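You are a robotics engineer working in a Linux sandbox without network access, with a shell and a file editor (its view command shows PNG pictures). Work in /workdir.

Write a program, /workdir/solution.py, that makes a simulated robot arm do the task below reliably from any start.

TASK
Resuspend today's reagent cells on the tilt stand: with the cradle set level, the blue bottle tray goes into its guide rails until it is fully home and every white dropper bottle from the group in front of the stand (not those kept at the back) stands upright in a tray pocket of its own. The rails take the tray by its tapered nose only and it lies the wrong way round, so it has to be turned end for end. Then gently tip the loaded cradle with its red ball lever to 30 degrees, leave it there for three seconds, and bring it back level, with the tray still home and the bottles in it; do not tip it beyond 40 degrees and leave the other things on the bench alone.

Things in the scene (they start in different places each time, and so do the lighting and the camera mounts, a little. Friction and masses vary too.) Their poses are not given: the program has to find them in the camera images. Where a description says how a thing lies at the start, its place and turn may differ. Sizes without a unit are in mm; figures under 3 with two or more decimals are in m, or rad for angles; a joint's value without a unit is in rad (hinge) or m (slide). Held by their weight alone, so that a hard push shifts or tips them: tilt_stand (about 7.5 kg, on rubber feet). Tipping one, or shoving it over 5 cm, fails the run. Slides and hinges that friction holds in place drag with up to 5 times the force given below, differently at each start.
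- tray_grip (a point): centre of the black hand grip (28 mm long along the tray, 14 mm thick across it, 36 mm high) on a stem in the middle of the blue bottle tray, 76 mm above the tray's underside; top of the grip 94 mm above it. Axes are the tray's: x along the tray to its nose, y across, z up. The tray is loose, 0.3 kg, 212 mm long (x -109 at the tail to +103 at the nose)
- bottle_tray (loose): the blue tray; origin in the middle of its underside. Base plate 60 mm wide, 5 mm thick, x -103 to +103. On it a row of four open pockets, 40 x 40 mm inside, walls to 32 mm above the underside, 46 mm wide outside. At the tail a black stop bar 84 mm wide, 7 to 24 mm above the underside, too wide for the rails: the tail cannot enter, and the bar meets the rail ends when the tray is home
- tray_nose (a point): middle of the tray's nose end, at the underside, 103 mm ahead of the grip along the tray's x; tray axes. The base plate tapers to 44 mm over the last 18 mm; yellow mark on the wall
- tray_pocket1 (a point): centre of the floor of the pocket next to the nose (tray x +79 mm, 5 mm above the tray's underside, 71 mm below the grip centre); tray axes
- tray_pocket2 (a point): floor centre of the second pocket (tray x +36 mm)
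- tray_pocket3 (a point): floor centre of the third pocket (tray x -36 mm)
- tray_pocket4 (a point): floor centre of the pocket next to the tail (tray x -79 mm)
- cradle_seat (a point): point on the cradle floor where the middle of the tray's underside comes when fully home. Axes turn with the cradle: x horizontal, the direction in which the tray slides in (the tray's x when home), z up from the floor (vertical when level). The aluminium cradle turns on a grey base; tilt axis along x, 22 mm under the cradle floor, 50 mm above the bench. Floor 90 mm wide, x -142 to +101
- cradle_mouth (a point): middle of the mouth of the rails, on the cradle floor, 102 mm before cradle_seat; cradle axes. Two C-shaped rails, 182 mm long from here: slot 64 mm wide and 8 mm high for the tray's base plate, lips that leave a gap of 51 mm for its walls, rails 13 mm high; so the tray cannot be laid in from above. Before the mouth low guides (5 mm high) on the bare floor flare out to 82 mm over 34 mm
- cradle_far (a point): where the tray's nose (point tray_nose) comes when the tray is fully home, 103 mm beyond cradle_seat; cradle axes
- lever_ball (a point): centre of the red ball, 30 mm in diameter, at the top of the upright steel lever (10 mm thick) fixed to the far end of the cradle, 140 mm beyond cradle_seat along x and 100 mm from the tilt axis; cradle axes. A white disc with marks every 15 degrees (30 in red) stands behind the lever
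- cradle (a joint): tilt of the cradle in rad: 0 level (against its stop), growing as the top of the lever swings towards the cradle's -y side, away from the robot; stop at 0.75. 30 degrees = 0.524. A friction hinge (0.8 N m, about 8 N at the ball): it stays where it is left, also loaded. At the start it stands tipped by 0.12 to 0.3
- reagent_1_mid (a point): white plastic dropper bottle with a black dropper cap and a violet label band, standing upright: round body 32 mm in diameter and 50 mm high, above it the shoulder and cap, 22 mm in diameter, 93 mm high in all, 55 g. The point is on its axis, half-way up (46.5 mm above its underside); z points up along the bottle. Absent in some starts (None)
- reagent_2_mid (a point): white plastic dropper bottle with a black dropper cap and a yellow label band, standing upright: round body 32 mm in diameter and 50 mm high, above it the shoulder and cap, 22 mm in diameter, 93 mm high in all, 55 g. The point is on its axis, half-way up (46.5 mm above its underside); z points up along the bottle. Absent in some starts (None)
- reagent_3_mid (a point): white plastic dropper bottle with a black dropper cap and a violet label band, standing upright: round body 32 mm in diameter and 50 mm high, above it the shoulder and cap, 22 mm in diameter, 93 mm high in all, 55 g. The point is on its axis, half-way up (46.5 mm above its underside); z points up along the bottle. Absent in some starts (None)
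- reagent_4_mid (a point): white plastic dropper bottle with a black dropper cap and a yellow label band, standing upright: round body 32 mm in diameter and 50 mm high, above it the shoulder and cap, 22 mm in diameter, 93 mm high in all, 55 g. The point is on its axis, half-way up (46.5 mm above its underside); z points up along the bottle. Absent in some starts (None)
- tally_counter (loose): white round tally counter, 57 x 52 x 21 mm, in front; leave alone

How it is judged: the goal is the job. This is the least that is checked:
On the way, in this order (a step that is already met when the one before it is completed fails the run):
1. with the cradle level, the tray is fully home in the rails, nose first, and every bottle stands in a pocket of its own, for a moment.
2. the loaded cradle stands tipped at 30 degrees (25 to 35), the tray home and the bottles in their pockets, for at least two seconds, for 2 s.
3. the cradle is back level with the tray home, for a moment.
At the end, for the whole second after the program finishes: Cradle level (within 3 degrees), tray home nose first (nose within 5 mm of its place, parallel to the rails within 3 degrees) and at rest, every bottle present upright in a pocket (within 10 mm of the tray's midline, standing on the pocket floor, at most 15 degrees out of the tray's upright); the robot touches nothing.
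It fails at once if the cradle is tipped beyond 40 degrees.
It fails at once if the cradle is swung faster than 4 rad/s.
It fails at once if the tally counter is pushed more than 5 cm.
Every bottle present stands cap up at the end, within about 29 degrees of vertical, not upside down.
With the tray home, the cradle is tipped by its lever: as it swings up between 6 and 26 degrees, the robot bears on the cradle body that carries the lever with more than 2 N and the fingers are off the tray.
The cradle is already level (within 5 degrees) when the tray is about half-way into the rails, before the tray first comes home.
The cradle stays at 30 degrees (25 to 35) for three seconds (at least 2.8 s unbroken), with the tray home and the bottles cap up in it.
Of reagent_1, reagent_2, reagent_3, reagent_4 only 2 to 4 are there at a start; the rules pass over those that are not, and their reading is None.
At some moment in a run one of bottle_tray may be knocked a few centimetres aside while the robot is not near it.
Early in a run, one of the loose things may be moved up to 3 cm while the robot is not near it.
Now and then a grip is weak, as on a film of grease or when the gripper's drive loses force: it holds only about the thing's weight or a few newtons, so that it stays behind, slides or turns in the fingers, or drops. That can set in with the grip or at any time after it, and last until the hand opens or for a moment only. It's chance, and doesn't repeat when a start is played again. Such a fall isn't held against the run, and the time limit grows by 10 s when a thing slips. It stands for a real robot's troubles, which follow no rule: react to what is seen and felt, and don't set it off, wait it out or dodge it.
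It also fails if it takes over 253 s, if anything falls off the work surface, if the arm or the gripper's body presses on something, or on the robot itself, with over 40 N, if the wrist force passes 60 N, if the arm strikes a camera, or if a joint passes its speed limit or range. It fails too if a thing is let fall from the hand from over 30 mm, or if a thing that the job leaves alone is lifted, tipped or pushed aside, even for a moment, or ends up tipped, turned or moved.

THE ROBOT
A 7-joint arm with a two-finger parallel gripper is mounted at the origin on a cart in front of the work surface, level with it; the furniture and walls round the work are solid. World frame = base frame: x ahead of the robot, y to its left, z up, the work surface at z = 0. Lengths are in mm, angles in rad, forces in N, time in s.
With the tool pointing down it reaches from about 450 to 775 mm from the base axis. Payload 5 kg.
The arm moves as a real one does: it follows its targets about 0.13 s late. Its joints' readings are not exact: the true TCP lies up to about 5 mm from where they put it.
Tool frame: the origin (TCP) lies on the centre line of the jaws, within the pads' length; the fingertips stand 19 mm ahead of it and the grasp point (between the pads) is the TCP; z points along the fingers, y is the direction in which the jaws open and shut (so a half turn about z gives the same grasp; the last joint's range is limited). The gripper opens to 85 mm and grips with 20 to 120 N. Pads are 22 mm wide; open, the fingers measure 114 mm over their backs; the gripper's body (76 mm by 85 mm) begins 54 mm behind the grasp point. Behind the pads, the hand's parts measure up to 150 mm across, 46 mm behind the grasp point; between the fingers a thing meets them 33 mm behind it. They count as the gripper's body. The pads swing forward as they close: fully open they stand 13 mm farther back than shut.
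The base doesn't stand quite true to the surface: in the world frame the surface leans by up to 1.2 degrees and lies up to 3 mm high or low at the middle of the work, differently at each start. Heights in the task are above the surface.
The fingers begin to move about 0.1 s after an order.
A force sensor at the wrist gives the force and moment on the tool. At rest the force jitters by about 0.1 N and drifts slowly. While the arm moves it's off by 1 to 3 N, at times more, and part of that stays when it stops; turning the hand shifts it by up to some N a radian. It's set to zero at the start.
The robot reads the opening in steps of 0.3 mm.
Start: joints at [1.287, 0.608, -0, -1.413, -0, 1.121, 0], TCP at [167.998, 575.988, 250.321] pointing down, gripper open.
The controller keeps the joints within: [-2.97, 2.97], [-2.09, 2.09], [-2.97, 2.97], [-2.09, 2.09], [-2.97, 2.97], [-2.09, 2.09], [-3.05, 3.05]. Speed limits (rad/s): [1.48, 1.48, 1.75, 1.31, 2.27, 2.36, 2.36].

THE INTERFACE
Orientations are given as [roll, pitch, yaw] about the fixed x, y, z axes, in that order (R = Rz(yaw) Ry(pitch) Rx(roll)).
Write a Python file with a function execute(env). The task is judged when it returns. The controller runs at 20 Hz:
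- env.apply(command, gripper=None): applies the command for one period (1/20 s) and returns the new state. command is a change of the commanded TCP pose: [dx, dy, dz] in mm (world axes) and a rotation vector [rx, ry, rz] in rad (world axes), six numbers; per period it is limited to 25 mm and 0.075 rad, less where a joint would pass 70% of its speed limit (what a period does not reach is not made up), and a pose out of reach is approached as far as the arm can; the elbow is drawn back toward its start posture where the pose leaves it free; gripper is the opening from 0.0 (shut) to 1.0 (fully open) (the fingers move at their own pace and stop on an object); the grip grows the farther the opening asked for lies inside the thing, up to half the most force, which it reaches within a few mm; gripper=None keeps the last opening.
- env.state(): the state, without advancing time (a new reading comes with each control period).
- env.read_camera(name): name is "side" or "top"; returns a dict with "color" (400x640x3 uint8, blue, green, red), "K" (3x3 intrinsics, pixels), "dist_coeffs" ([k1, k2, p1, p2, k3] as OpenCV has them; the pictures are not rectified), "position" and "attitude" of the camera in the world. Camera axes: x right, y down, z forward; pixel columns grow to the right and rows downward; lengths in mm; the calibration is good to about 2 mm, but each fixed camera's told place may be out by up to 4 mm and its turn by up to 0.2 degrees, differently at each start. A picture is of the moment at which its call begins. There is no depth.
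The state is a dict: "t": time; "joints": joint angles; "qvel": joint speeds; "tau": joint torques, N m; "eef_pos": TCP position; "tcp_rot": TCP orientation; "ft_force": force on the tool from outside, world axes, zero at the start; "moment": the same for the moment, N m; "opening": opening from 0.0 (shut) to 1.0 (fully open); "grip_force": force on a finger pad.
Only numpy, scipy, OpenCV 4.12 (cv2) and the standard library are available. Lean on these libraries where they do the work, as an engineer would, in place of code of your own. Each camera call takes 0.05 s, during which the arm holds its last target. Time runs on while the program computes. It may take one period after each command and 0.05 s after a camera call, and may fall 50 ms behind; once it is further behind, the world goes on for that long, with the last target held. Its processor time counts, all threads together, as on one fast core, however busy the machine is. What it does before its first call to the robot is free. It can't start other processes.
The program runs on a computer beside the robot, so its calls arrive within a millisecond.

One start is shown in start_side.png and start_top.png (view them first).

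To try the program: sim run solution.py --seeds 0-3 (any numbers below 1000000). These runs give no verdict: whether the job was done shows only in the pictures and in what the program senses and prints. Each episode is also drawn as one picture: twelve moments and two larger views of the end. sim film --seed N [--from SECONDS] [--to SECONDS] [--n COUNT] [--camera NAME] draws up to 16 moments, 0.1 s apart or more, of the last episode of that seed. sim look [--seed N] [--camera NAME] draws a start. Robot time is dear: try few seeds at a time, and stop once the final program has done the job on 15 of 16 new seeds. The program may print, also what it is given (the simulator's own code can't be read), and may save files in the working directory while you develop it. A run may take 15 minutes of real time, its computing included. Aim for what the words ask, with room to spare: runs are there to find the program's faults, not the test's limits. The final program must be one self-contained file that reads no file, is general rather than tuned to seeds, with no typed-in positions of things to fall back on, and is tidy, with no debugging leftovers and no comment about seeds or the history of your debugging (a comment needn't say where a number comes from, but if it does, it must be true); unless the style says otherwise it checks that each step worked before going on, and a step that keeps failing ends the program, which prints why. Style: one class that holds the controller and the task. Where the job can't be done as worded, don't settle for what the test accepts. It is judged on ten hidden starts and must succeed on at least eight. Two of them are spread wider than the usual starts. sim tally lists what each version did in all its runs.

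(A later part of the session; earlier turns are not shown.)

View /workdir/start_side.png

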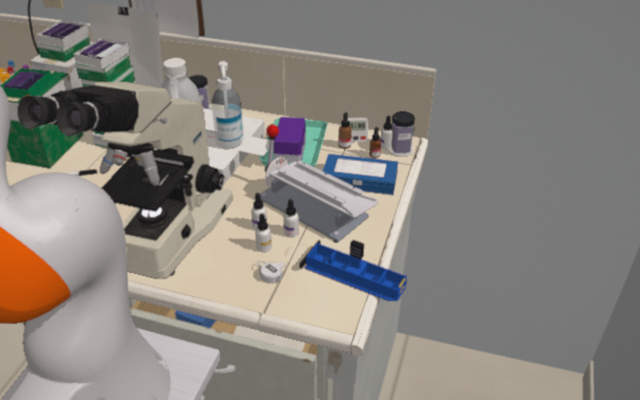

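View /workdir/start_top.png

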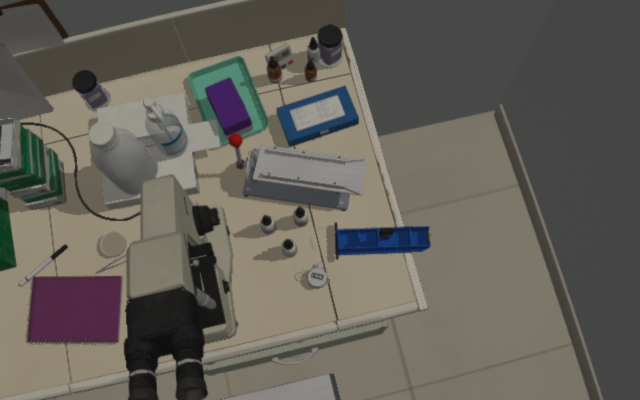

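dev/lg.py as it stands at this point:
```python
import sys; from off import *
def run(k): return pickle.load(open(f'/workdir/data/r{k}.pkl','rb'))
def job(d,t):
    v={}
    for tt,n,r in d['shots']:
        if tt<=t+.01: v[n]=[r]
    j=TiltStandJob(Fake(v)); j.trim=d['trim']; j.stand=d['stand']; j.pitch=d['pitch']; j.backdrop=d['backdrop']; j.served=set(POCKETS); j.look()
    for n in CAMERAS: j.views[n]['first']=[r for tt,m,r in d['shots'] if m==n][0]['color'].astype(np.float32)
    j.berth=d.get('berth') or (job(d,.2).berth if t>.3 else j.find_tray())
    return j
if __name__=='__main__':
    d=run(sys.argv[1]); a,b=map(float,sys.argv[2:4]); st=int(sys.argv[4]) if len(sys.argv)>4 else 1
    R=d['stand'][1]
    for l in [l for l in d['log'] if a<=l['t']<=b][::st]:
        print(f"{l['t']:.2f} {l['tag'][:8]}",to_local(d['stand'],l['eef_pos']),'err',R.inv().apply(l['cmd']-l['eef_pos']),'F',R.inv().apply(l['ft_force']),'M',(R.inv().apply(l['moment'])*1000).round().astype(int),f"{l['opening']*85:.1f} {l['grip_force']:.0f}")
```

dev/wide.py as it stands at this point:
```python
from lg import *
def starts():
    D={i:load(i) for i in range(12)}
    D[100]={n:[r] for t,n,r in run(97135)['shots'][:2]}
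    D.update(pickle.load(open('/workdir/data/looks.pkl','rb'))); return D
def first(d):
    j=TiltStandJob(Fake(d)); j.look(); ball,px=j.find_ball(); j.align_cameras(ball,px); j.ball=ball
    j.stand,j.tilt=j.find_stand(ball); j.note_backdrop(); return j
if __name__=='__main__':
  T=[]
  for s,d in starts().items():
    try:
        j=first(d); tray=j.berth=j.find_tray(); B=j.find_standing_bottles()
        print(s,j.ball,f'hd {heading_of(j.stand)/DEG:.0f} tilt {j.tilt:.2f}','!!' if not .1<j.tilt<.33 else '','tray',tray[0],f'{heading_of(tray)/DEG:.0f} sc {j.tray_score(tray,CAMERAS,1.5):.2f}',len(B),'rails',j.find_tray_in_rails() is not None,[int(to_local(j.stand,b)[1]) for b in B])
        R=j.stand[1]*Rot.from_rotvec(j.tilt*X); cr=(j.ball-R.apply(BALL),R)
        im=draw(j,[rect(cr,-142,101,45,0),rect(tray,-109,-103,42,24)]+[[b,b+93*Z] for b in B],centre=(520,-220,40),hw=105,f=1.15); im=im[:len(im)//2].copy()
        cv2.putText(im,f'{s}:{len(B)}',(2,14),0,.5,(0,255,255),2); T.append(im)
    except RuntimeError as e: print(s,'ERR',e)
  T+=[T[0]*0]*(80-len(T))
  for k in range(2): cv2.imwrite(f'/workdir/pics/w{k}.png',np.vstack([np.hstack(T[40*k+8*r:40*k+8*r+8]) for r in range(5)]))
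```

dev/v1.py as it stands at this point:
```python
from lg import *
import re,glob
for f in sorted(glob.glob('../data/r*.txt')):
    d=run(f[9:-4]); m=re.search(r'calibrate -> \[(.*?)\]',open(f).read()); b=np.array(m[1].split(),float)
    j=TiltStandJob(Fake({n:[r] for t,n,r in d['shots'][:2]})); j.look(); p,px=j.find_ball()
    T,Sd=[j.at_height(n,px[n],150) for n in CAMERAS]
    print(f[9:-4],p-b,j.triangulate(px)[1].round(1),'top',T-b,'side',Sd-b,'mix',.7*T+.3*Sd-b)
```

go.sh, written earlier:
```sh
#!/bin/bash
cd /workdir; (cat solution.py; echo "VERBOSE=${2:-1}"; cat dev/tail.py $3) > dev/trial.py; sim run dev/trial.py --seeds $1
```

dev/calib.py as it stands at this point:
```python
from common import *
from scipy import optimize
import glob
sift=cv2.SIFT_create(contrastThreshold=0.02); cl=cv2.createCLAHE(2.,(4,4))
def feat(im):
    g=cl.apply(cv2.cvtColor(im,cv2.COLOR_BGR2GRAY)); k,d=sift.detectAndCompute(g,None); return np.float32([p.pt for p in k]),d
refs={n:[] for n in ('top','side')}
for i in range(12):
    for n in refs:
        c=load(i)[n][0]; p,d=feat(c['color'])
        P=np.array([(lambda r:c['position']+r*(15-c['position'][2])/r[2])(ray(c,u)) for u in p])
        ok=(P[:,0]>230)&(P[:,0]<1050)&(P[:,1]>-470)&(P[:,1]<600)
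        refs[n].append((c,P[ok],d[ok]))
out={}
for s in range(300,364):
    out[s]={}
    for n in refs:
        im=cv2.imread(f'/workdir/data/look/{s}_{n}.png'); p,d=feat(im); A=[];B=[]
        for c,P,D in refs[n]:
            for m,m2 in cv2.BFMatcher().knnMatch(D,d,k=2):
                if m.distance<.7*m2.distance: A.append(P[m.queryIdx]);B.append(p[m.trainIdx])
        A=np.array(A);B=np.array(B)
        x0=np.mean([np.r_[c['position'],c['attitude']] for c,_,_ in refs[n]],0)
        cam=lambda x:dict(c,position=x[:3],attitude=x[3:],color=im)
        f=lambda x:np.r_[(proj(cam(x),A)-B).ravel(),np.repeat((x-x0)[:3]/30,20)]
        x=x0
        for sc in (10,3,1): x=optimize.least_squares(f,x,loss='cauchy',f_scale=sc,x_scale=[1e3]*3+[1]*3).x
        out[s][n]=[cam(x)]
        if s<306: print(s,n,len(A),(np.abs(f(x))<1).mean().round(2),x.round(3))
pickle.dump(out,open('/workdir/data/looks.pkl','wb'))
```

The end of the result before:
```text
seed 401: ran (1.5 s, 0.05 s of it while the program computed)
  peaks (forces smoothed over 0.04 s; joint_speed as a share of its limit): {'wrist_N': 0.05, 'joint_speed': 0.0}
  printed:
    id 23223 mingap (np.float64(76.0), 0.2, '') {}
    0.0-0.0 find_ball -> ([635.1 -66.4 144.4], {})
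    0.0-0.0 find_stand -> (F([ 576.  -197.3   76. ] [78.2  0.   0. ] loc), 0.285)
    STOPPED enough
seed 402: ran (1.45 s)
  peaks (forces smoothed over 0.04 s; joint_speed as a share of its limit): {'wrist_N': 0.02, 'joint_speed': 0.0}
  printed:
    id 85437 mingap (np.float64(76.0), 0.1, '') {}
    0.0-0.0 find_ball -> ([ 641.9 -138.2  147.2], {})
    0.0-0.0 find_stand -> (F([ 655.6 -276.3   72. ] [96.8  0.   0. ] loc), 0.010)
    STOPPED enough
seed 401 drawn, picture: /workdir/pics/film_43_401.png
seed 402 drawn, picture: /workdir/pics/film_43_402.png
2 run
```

```bash
cd /workdir && cat > dev/hook_stop.py <<'E'
def HOOK(j):
    def g(*a): raise RuntimeError('enough')
    j.level_cradle=g
E
dev/go.sh 401 1 dev/hook_stop.py; cd dev; python3 lg.py 23223 10 21.5 3
```

```text
seed 401: ran (22.55 s)
  peaks (forces smoothed over 0.04 s; joint_speed as a share of its limit): {'wrist_N': 3.21, 'joint_speed': 0.52}
  printed:
    id 23223 mingap (np.float64(20.0), 9.8, 'calibrate') {}
    0.0-0.0 find_ball -> ([635.1 -66.4 144.4], {})
    0.0-0.0 find_stand -> (F([ 576.  -197.3   76. ] [78.2  0.   0. ] loc), 0.285)
    8.2-8.2 lever_attitude -> [0.6 0.5 0.9]
    10.9-15.3 touch -> [604.5 -43.4 143.6] | Fmax 3 open 64.1 grip 1 loc[156.5   3.7  67.6]
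    16.9-21.2 touch -> None | Fmax 1 open 0.0 grip 0
    STOPPED the lever's ball is not felt where it is seen
seed 401 drawn, picture: /workdir/pics/film_44_401.png
1 run
10.00 calibrat [140.  -28.2 125.3] err [ 0.   0.1 -6.9] F [-0.3 -0.4  0.5] M [447 584  10] 64.1 0
10.15 calibrat [140.  -28.2 116.1] err [ 0.   0.1 -8.4] F [ 0.2 -0.4  0.8] M [452 579   2] 64.1 0
10.30 calibrat [140.  -28.2 105.3] err [ 0.   0.  -8.8] F [ 0.9 -0.1  0.8] M [451 578   9] 64.1 0
10.45 calibrat [140.  -28.2  94.4] err [ 0.   0.  -8.1] F [ 0.3 -0.9  0.4] M [450 591  21] 64.1 0
10.60 calibrat [140.  -28.1  84.7] err [ 0.   0.  -6.3] F [-0.3 -0.4  0.2] M [462 592  18] 64.1 0
10.75 calibrat [140.  -28.1  77.6] err [ 0.  -0.  -3.3] F [ 0.8 -0.3 -0.3] M [475 597   5] 64.1 0
10.90 calibrat [140.  -28.1  74.5] err [ 0.  -0.  -0.5] F [-0.1 -0.3  0.2] M [472 592  16] 64.1 0
11.05 touch [140.2 -27.7  73.9] err [ 0.4  0.8 -0.2] F [ 0.2 -0.5  0.7] M [453 586  10] 64.1 0
11.20 touch [140.7 -26.7  73.7] err [ 0.5  0.9 -0.2] F [ 0.  -0.7  0.4] M [447 588  13] 64.1 0
11.35 touch [141.4 -25.5  73.4] err [ 0.5  0.9 -0.2] F [ 0.2 -0.8  0.5] M [460 584  25] 64.1 0
11.50 touch [142.  -24.3  73.2] err [ 0.5  0.9 -0.2] F [-0.  -0.5  0.9] M [457 585   5] 64.1 0
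11.65 touch [142.6 -23.2  73. ] err [ 0.5  0.9 -0.2] F [-0.1 -0.5  0.4] M [445 594   9] 64.1 0
11.80 touch [143.2 -22.   72.7] err [ 0.5  0.9 -0.2] F [-0.1 -0.5  0.1] M [461 585  19] 64.1 0
11.95 touch [143.8 -20.8  72.5] err [ 0.5  0.9 -0.2] F [ 0.1 -0.8  0.1] M [454 575  13] 64.1 0
12.10 touch [144.4 -19.6  72.3] err [ 0.5  0.9 -0.2] F [ 0.1 -0.4  0.2] M [468 586  10] 64.1 0
12.25 touch [145.  -18.5  72. ] err [ 0.5  0.9 -0.2] F [-0.1 -0.5  0.6] M [458 586   5] 64.1 0
12.40 touch [145.7 -17.3  71.8] err [ 0.5  0.9 -0.2] F [-0.3 -0.4  0.4] M [460 585  13] 64.1 0
12.55 touch [146.3 -16.1  71.6] err [ 0.5  0.9 -0.2] F [ 0.2 -0.2  0.3] M [459 586  12] 64.1 0
12.70 touch [146.9 -14.9  71.3] err [ 0.5  0.9 -0.2] F [-0.1 -0.5  0.4] M [447 586  16] 64.1 0
12.85 touch [147.5 -13.7  71.1] err [ 0.5  0.9 -0.2] F [-0.5 -1.   0.1] M [453 586  16] 64.1 0
13.00 touch [148.1 -12.6  70.9] err [ 0.5  0.9 -0.2] F [ 0.  -0.6  0.3] M [464 580   4] 64.1 0
13.15 touch [148.7 -11.4  70.6] err [ 0.5  0.9 -0.2] F [-0.3 -0.6 -0.2] M [452 589  17] 64.1 0
13.30 touch [149.4 -10.2  70.4] err [ 0.5  1.  -0.2] F [-0.2 -0.7  0.2] M [458 581  16] 64.1 0
13.45 touch [150.   -9.   70.2] err [ 0.5  0.9 -0.2] F [-0.5 -0.6  0.4] M [450 588   9] 64.1 0
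13.60 touch [150.6  -7.8  69.9] err [ 0.5  0.9 -0.2] F [-0.4 -0.9  0.1] M [442 582  11] 64.1 0
13.75 touch [151.2  -6.7  69.7] err [ 0.5  0.9 -0.2] F [ 0.1 -0.6  0.1] M [446 582  21] 64.1 0
13.90 touch [151.8  -5.5  69.5] err [ 0.5  0.9 -0.2] F [ 0.1 -0.4  0.2] M [444 581  14] 64.1 0
14.05 touch [152.4  -4.3  69.2] err [ 0.5  0.9 -0.2] F [ 0.2 -0.2  0.1] M [457 582  14] 64.1 0
14.20 touch [153.   -3.1  69. ] err [ 0.5  0.9 -0.2] F [0.3 0.2 0.6] M [460 578   6] 64.1 0
14.35 touch [153.7  -2.   68.8] err [ 0.5  1.  -0.2] F [-0.1 -0.4  0.2] M [451 584  14] 64.1 0
14.50 touch [154.3  -0.8  68.5] err [ 0.5  0.9 -0.2] F [ 0.5 -0.8  0.2] M [454 574  21] 64.1 0
14.65 touch [154.9   0.4  68.3] err [ 0.5  0.9 -0.2] F [ 0.2 -0.9 -0.2] M [454 591  11] 64.1 0
14.80 touch [155.5   1.6  68.1] err [ 0.5  0.9 -0.2] F [ 0.1 -1.   0.1] M [455 583  25] 64.1 0
14.95 touch [156.1   2.7  67.8] err [ 0.6  1.  -0.2] F [-0.7 -1.6  0.3] M [ 318  683 -174] 64.1 0
15.10 touch [156.5   3.7  67.6] err [ 0.7  1.2 -0.2] F [-1.7 -2.9  0.9] M [  96  886 -495] 64.1 1
15.25 touch [156.4   3.7  67.6] err [-0.  -0.2  0.1] F [-1.3 -1.   0.4] M [ 385  817 -220] 64.1 1
15.40 calibrat [156.2   3.4  67.6] err [-0.3  0.1  0.5] F [-0.9 -0.3 -0. ] M [ 494  792 -137] 64.1 1
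15.55 calibrat [154.7   3.8  69.6] err [-4.1  0.7  4.8] F [ 0.3 -0.7 -0.2] M [466 579  25] 64.1 0
15.70 calibrat [148.6   4.9  77. ] err [-7.   1.3  8.3] F [ 0.2 -0.2  0.1] M [460 587  13] 64.1 0
15.85 calibrat [139.4   6.6  87.9] err [-7.6  1.7  9.2] F [ 0.5 -0.9  0.2] M [458 573   9] 64.1 0
16.00 calibrat [130.2   8.6  99. ] err [-5.9  1.4  7.2] F [ 0.2 -0.1  1.3] M [437 580   2] 64.1 0
16.15 calibrat [123.8  10.  106.7] err [-2.   0.6  2.5] F [-0.9 -0.1  0.9] M [437 599   5] 64.1 0
16.30 calibrat [121.9  10.5 109. ] err [-0.2  0.1  0.3] F [ 0.5 -0.7  0.3] M [443 587  16] 58.2 0
16.45 calibrat [121.7  10.6 109.2] err [-0.  0.  0.] F [ 0.1 -0.9  0.3] M [459 592  17] 36.1 0
16.60 calibrat [121.7  10.6 109.3] err [0. 0. 0.] F [ 0.4 -0.8  0.3] M [455 585   7] 13.3 0
16.75 calibrat [121.7  10.6 109.3] err [0. 0. 0.] F [ 0.3 -0.9  0.5] M [452 588  19] 0.0 0
16.90 touch [121.7  10.6 109.3] err [ 0.2 -0.2 -0.3] F [ 0.2 -0.7  0.6] M [450 584  18] 0.0 0
17.05 touch [122.1  10.2 108.7] err [ 0.5 -0.4 -0.7] F [ 0.1 -0.6  0.6] M [460 586   6] 0.0 0
17.20 touch [122.8   9.7 107.7] err [ 0.6 -0.4 -0.8] F [-0.2 -0.7  0.5] M [460 590   9] 0.0 0
17.35 touch [123.5   9.1 106.7] err [ 0.6 -0.4 -0.8] F [-0.1 -0.8  0.4] M [461 591   5] 0.0 0
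17.50 touch [124.2   8.6 105.7] err [ 0.6 -0.4 -0.8] F [ 0.1 -0.6  0.3] M [455 580  11] 0.0 0
17.65 touch [124.9   8.  104.7] err [ 0.6 -0.4 -0.8] F [ 0.1 -0.7  0.8] M [449 594  10] 0.0 0
17.80 touch [125.6   7.5 103.7] err [ 0.6 -0.4 -0.8] F [-0.  -0.9  0.7] M [464 579  12] 0.0 0
17.95 touch [126.3   6.9 102.7] err [ 0.6 -0.4 -0.8] F [-0.1 -0.3  0.7] M [461 583  12] 0.0 0
18.10 touch [127.    6.3 101.7] err [ 0.6 -0.4 -0.8] F [-0.  -0.   0.4] M [458 586   8] 0.0 0
18.25 touch [127.7   5.7 100.7] err [ 0.6 -0.4 -0.8] F [ 0.1 -0.3  0.5] M [464 587  18] 0.0 0
18.40 touch [128.4   5.2  99.7] err [ 0.6 -0.4 -0.8] F [-0.3 -0.6  0.4] M [454 590  15] 0.0 0
18.55 touch [129.1   4.6  98.7] err [ 0.6 -0.4 -0.8] F [-0.1 -0.6  0. ] M [457 592  16] 0.0 0
18.70 touch [129.8   4.1  97.7] err [ 0.6 -0.4 -0.8] F [-0.2 -0.3  0.1] M [468 591  13] 0.0 0
18.85 touch [130.5   3.5  96.7] err [ 0.6 -0.4 -0.8] F [-0.  -0.4 -0. ] M [453 587  10] 0.0 0
19.00 touch [131.2   2.9  95.7] err [ 0.6 -0.4 -0.8] F [ 0.1 -0.2  0.4] M [464 580  13] 0.0 0
19.15 touch [131.9   2.3  94.7] err [ 0.6 -0.4 -0.8] F [-0.1 -0.2  0.4] M [457 603   7] 0.0 0
19.30 touch [132.7   1.8  93.7] err [ 0.6 -0.4 -0.8] F [ 0.3 -0.7  0.6] M [466 588  17] 0.0 0
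19.45 touch [133.4   1.2  92.7] err [ 0.6 -0.4 -0.8] F [-0.2 -0.   0.4] M [470 596   8] 0.0 0
19.60 touch [134.1   0.6  91.7] err [ 0.6 -0.4 -0.8] F [ 0.2 -0.4 -0.2] M [463 583   8] 0.0 0
19.75 touch [134.8   0.1  90.7] err [ 0.6 -0.4 -0.8] F [ 0.  -0.3  0.2] M [464 596  18] 0.0 0
19.90 touch [135.5  -0.5  89.7] err [ 0.6 -0.4 -0.8] F [-0.6 -0.3  0.3] M [462 599   7] 0.0 0
20.05 touch [136.2  -1.1  88.7] err [ 0.6 -0.4 -0.8] F [-0.1 -0.6  0.3] M [461 586  18] 0.0 0
20.20 touch [136.9  -1.6  87.7] err [ 0.6 -0.4 -0.8] F [-0.2 -0.8  0.4] M [452 590  23] 0.0 0
20.35 touch [137.6  -2.2  86.6] err [ 0.6 -0.4 -0.8] F [ 0.  -0.4  0.1] M [464 590   6] 0.0 0
20.50 touch [138.3  -2.8  85.6] err [ 0.6 -0.4 -0.8] F [ 0.3 -0.3 -0.1] M [465 587   3] 0.0 0
20.65 touch [139.   -3.3  84.6] err [ 0.6 -0.4 -0.8] F [0.1 0.1 0.4] M [465 594  22] 0.0 0
20.80 touch [139.7  -3.9  83.6] err [ 0.6 -0.4 -0.8] F [-0.3 -0.3  0.2] M [465 596  14] 0.0 0
20.95 touch [140.4  -4.5  82.6] err [ 0.6 -0.4 -0.8] F [-0.2 -0.5  0.4] M [465 587  22] 0.0 0
21.10 touch [141.1  -5.   81.6] err [ 0.3 -0.3 -0.5] F [-0.1 -0.6  0.2] M [461 586   9] 0.0 0
21.25 touch [141.4  -5.2  81.2] err [ 0.1 -0.  -0. ] F [-0.  -0.1  0.5] M [459 595  12] 0.0 0
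```

```bash
cd /workdir && sim film --seed 401 --from 10.9 --to 21.2 --n 6 --camera top; sim film --seed 401 --from 10.9 --to 15.1 --n 2 --camera top; cd dev; cat > v1.py <<'E'
from wide import *
d=run(23223); j=job(d,.2)
cv2.imwrite('../pics/a.png',draw(j,[[j.ball_at(.285),j.ball_at(0)],rect(j.berth,-102,102,23,32)],centre=(540,-190,40),hw=110,f=2.6))
print(j.berth[0],j.trim['top'].magnitude()/DEG,j.trim['side'].magnitude()/DEG)
E
python3 v1.py
```

```text
picture: /workdir/pics/part_0_401.png
picture: /workdir/pics/part_1_401.png
[ 371.6 -305.7    1.6] 3.278440724931703e-15 0.1614963112571512
```

View /workdir/pics/part_0_401.png

View /workdir/pics/a.png

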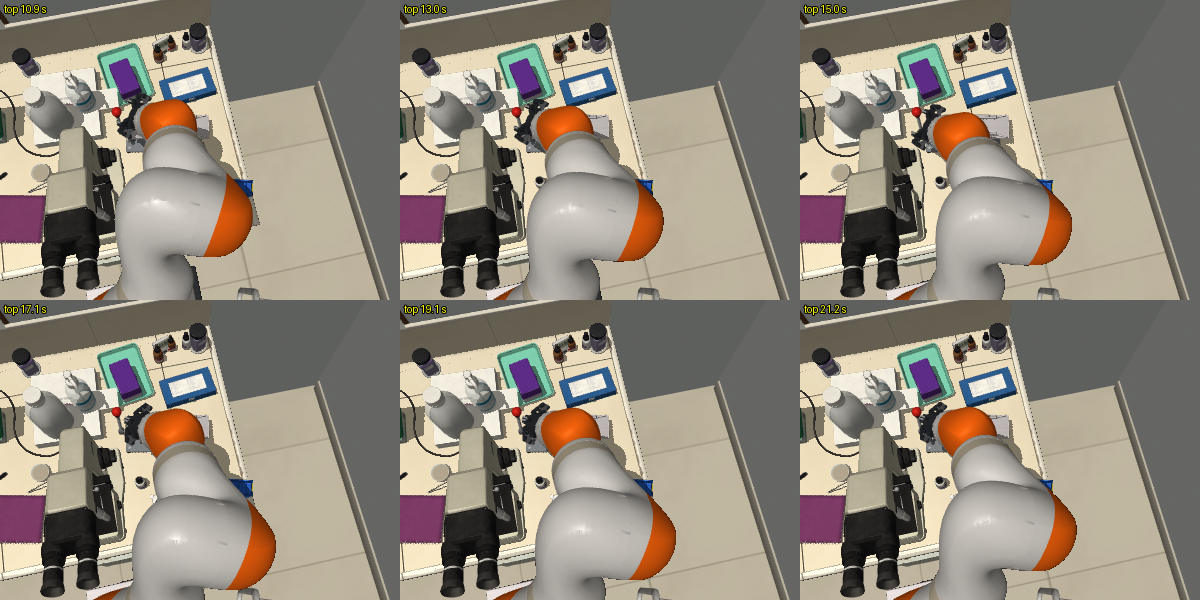

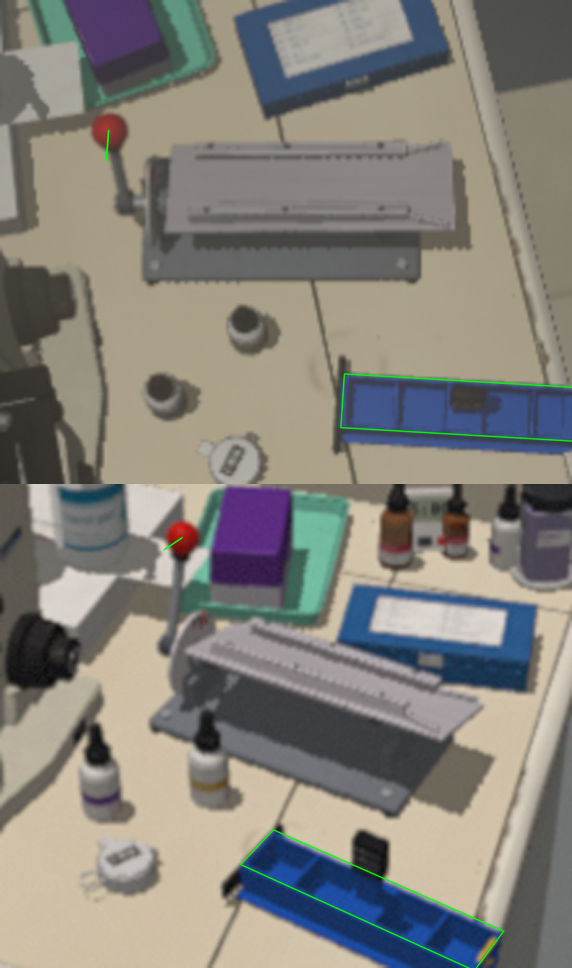

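```bash
cd /workdir && sim film --seed 347 --from 10.7 --to 12.3 --n 2 --camera top; python3 - <<'E'
import cv2,numpy as np,glob
a=cv2.imread('pics/part_1_401.png'); b=cv2.imread(sorted(glob.glob('pics/part_*_347.png'))[-1]); print(a.shape)
w=400
def c(im,k): return cv2.resize(im[70:170,k*w+80:k*w+210],None,fx=6,fy=6,interpolation=cv2.INTER_CUBIC)
cv2.imwrite('pics/a.png',np.vstack([np.hstack([c(a,0),c(a,1)]),np.hstack([c(b,0),c(b,1)])]))
E
cd dev; python3 - <<'E'
from lg import *
import glob
for k in (23223,93987,86745,18012,97135,4759,31997):
    d=run(k); L=[l for l in d['log'] if l['tag']=='touch']; i=0
    while L[i+1]['t']-L[i]['t']<.1: i+=1
    L=L[:i+1]; R=Rot.from_euler('xyz',L[0]['tcp_rot']).inv(); F0=np.mean([l['ft_force'] for l in L[5:15]],0); M0=np.mean([l['moment'] for l in L[5:15]],0)
    print(k,[(R.apply(l['ft_force']-F0).round(1).tolist(),(R.apply(l['moment']-M0)*1000).round().tolist()) for l in L[-6:-2]])
E
```

View /workdir/pics/a.png

```text
picture: /workdir/pics/part_2_347.png
(450, 1200, 3)
23223 [([-0.4, 2.9, -0.3], [-661.0, -187.0, 63.0]), ([-1.1, 2.7, -0.4], [-663.0, -273.0, 69.0]), ([-0.8, 2.0, -0.6], [-495.0, -238.0, 57.0]), ([-0.8, 1.0, -0.5], [-258.0, -211.0, 38.0])]
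93987 [([0.6, 2.4, 0.2], [-545.0, 64.0, 5.0]), ([0.5, 4.3, 1.0], [-907.0, 118.0, 1.0]), ([0.5, 2.6, 0.9], [-554.0, 71.0, 12.0]), ([0.4, 1.0, 0.4], [-224.0, 38.0, 27.0])]
86745 [([0.7, 4.3, 1.0], [-925.0, 131.0, -3.0]), ([1.3, 5.8, 1.8], [-1319.0, 179.0, -4.0]), ([0.8, 4.2, 1.9], [-836.0, 136.0, 0.0]), ([0.4, 1.9, 1.2], [-407.0, 91.0, -6.0])]
18012 [([0.6, 4.9, 0.9], [-865.0, 108.0, 5.0]), ([0.8, 6.5, 2.1], [-1233.0, 153.0, -2.0]), ([0.3, 4.3, 2.3], [-767.0, 114.0, -4.0]), ([0.4, 2.2, 1.4], [-350.0, 71.0, -2.0])]
97135 [([0.2, 3.7, 0.3], [-721.0, 74.0, 11.0]), ([0.7, 5.2, 1.4], [-1100.0, 140.0, 30.0]), ([0.3, 3.8, 1.2], [-682.0, 88.0, 15.0]), ([0.1, 1.9, 0.6], [-305.0, 58.0, 2.0])]
4759 [([0.7, 3.8, 0.8], [-692.0, 80.0, 2.0]), ([0.9, 5.6, 1.5], [-1065.0, 139.0, -12.0]), ([0.6, 3.8, 1.4], [-652.0, 100.0, -2.0]), ([0.3, 2.2, 0.7], [-285.0, 63.0, -8.0])]
31997 [([0.3, 4.4, 0.6], [-781.0, 89.0, 1.0]), ([0.8, 6.1, 1.5], [-1171.0, 159.0, 11.0]), ([0.5, 4.5, 1.7], [-743.0, 108.0, 7.0]), ([0.3, 2.6, 1.0], [-370.0, 54.0, 3.0])]
```

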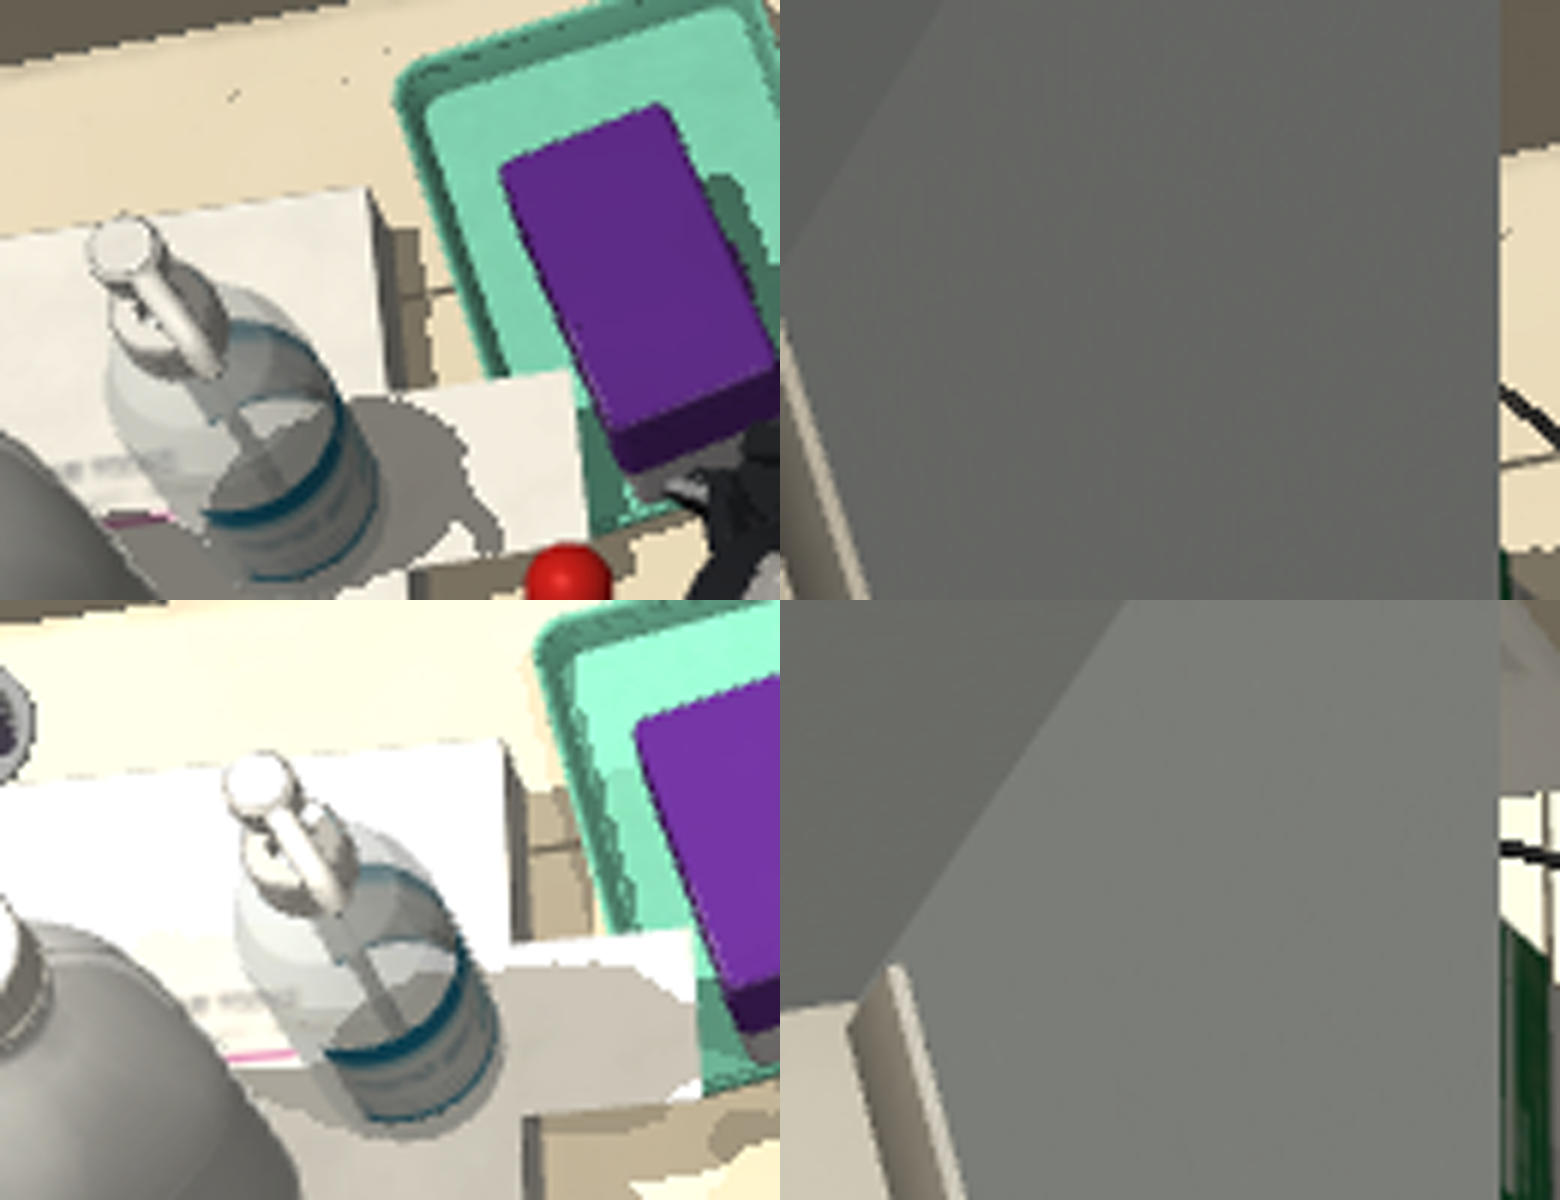

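```bash
cd /workdir && python3 - <<'E'
import cv2,numpy as np,glob
a=cv2.imread('pics/part_1_401.png'); b=cv2.imread('pics/part_2_347.png')
w=600
def c(im,k): return cv2.resize(im[120:230,k*w+140:k*w+270],None,fx=5,fy=5,interpolation=cv2.INTER_CUBIC)
cv2.imwrite('pics/a.png',np.vstack([np.hstack([c(a,0),c(a,1)]),np.hstack([c(b,0),c(b,1)])]))
E
```

View /workdir/pics/a.png

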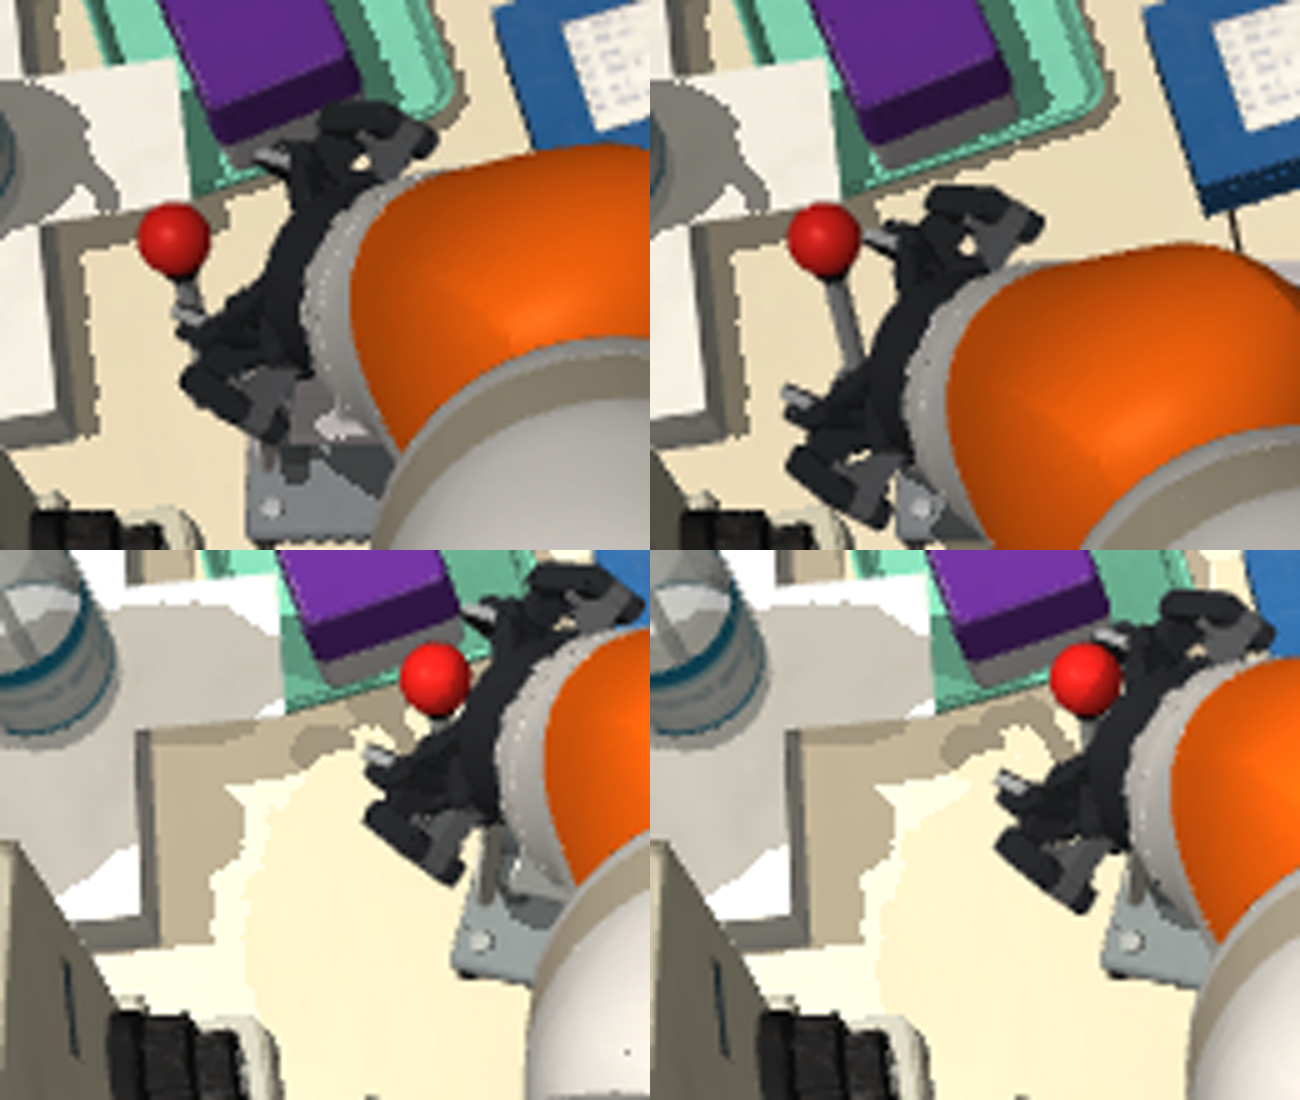

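```bash
cd /workdir && sim film --seed 403 --from 40 --to 62 --n 16 --camera side; for s in $(seq 364 399) $(seq 500 543); do for c in top side; do p=$(sim look --seed $s --camera $c | sed 's/picture: //'); cp "$p" data/look/${s}_$c.png || break 2; done; done; cd dev; sed -i "s/for s in range(300,364)/for s in [*range(300,400),*range(500,544)]/" calib.py; python3 calib.py >/dev/null; ls ../pics/part_*403*
```

```text
picture: /workdir/pics/part_3_403.png
../pics/part_3_403.png
```

View /workdir/pics/part_3_403.png

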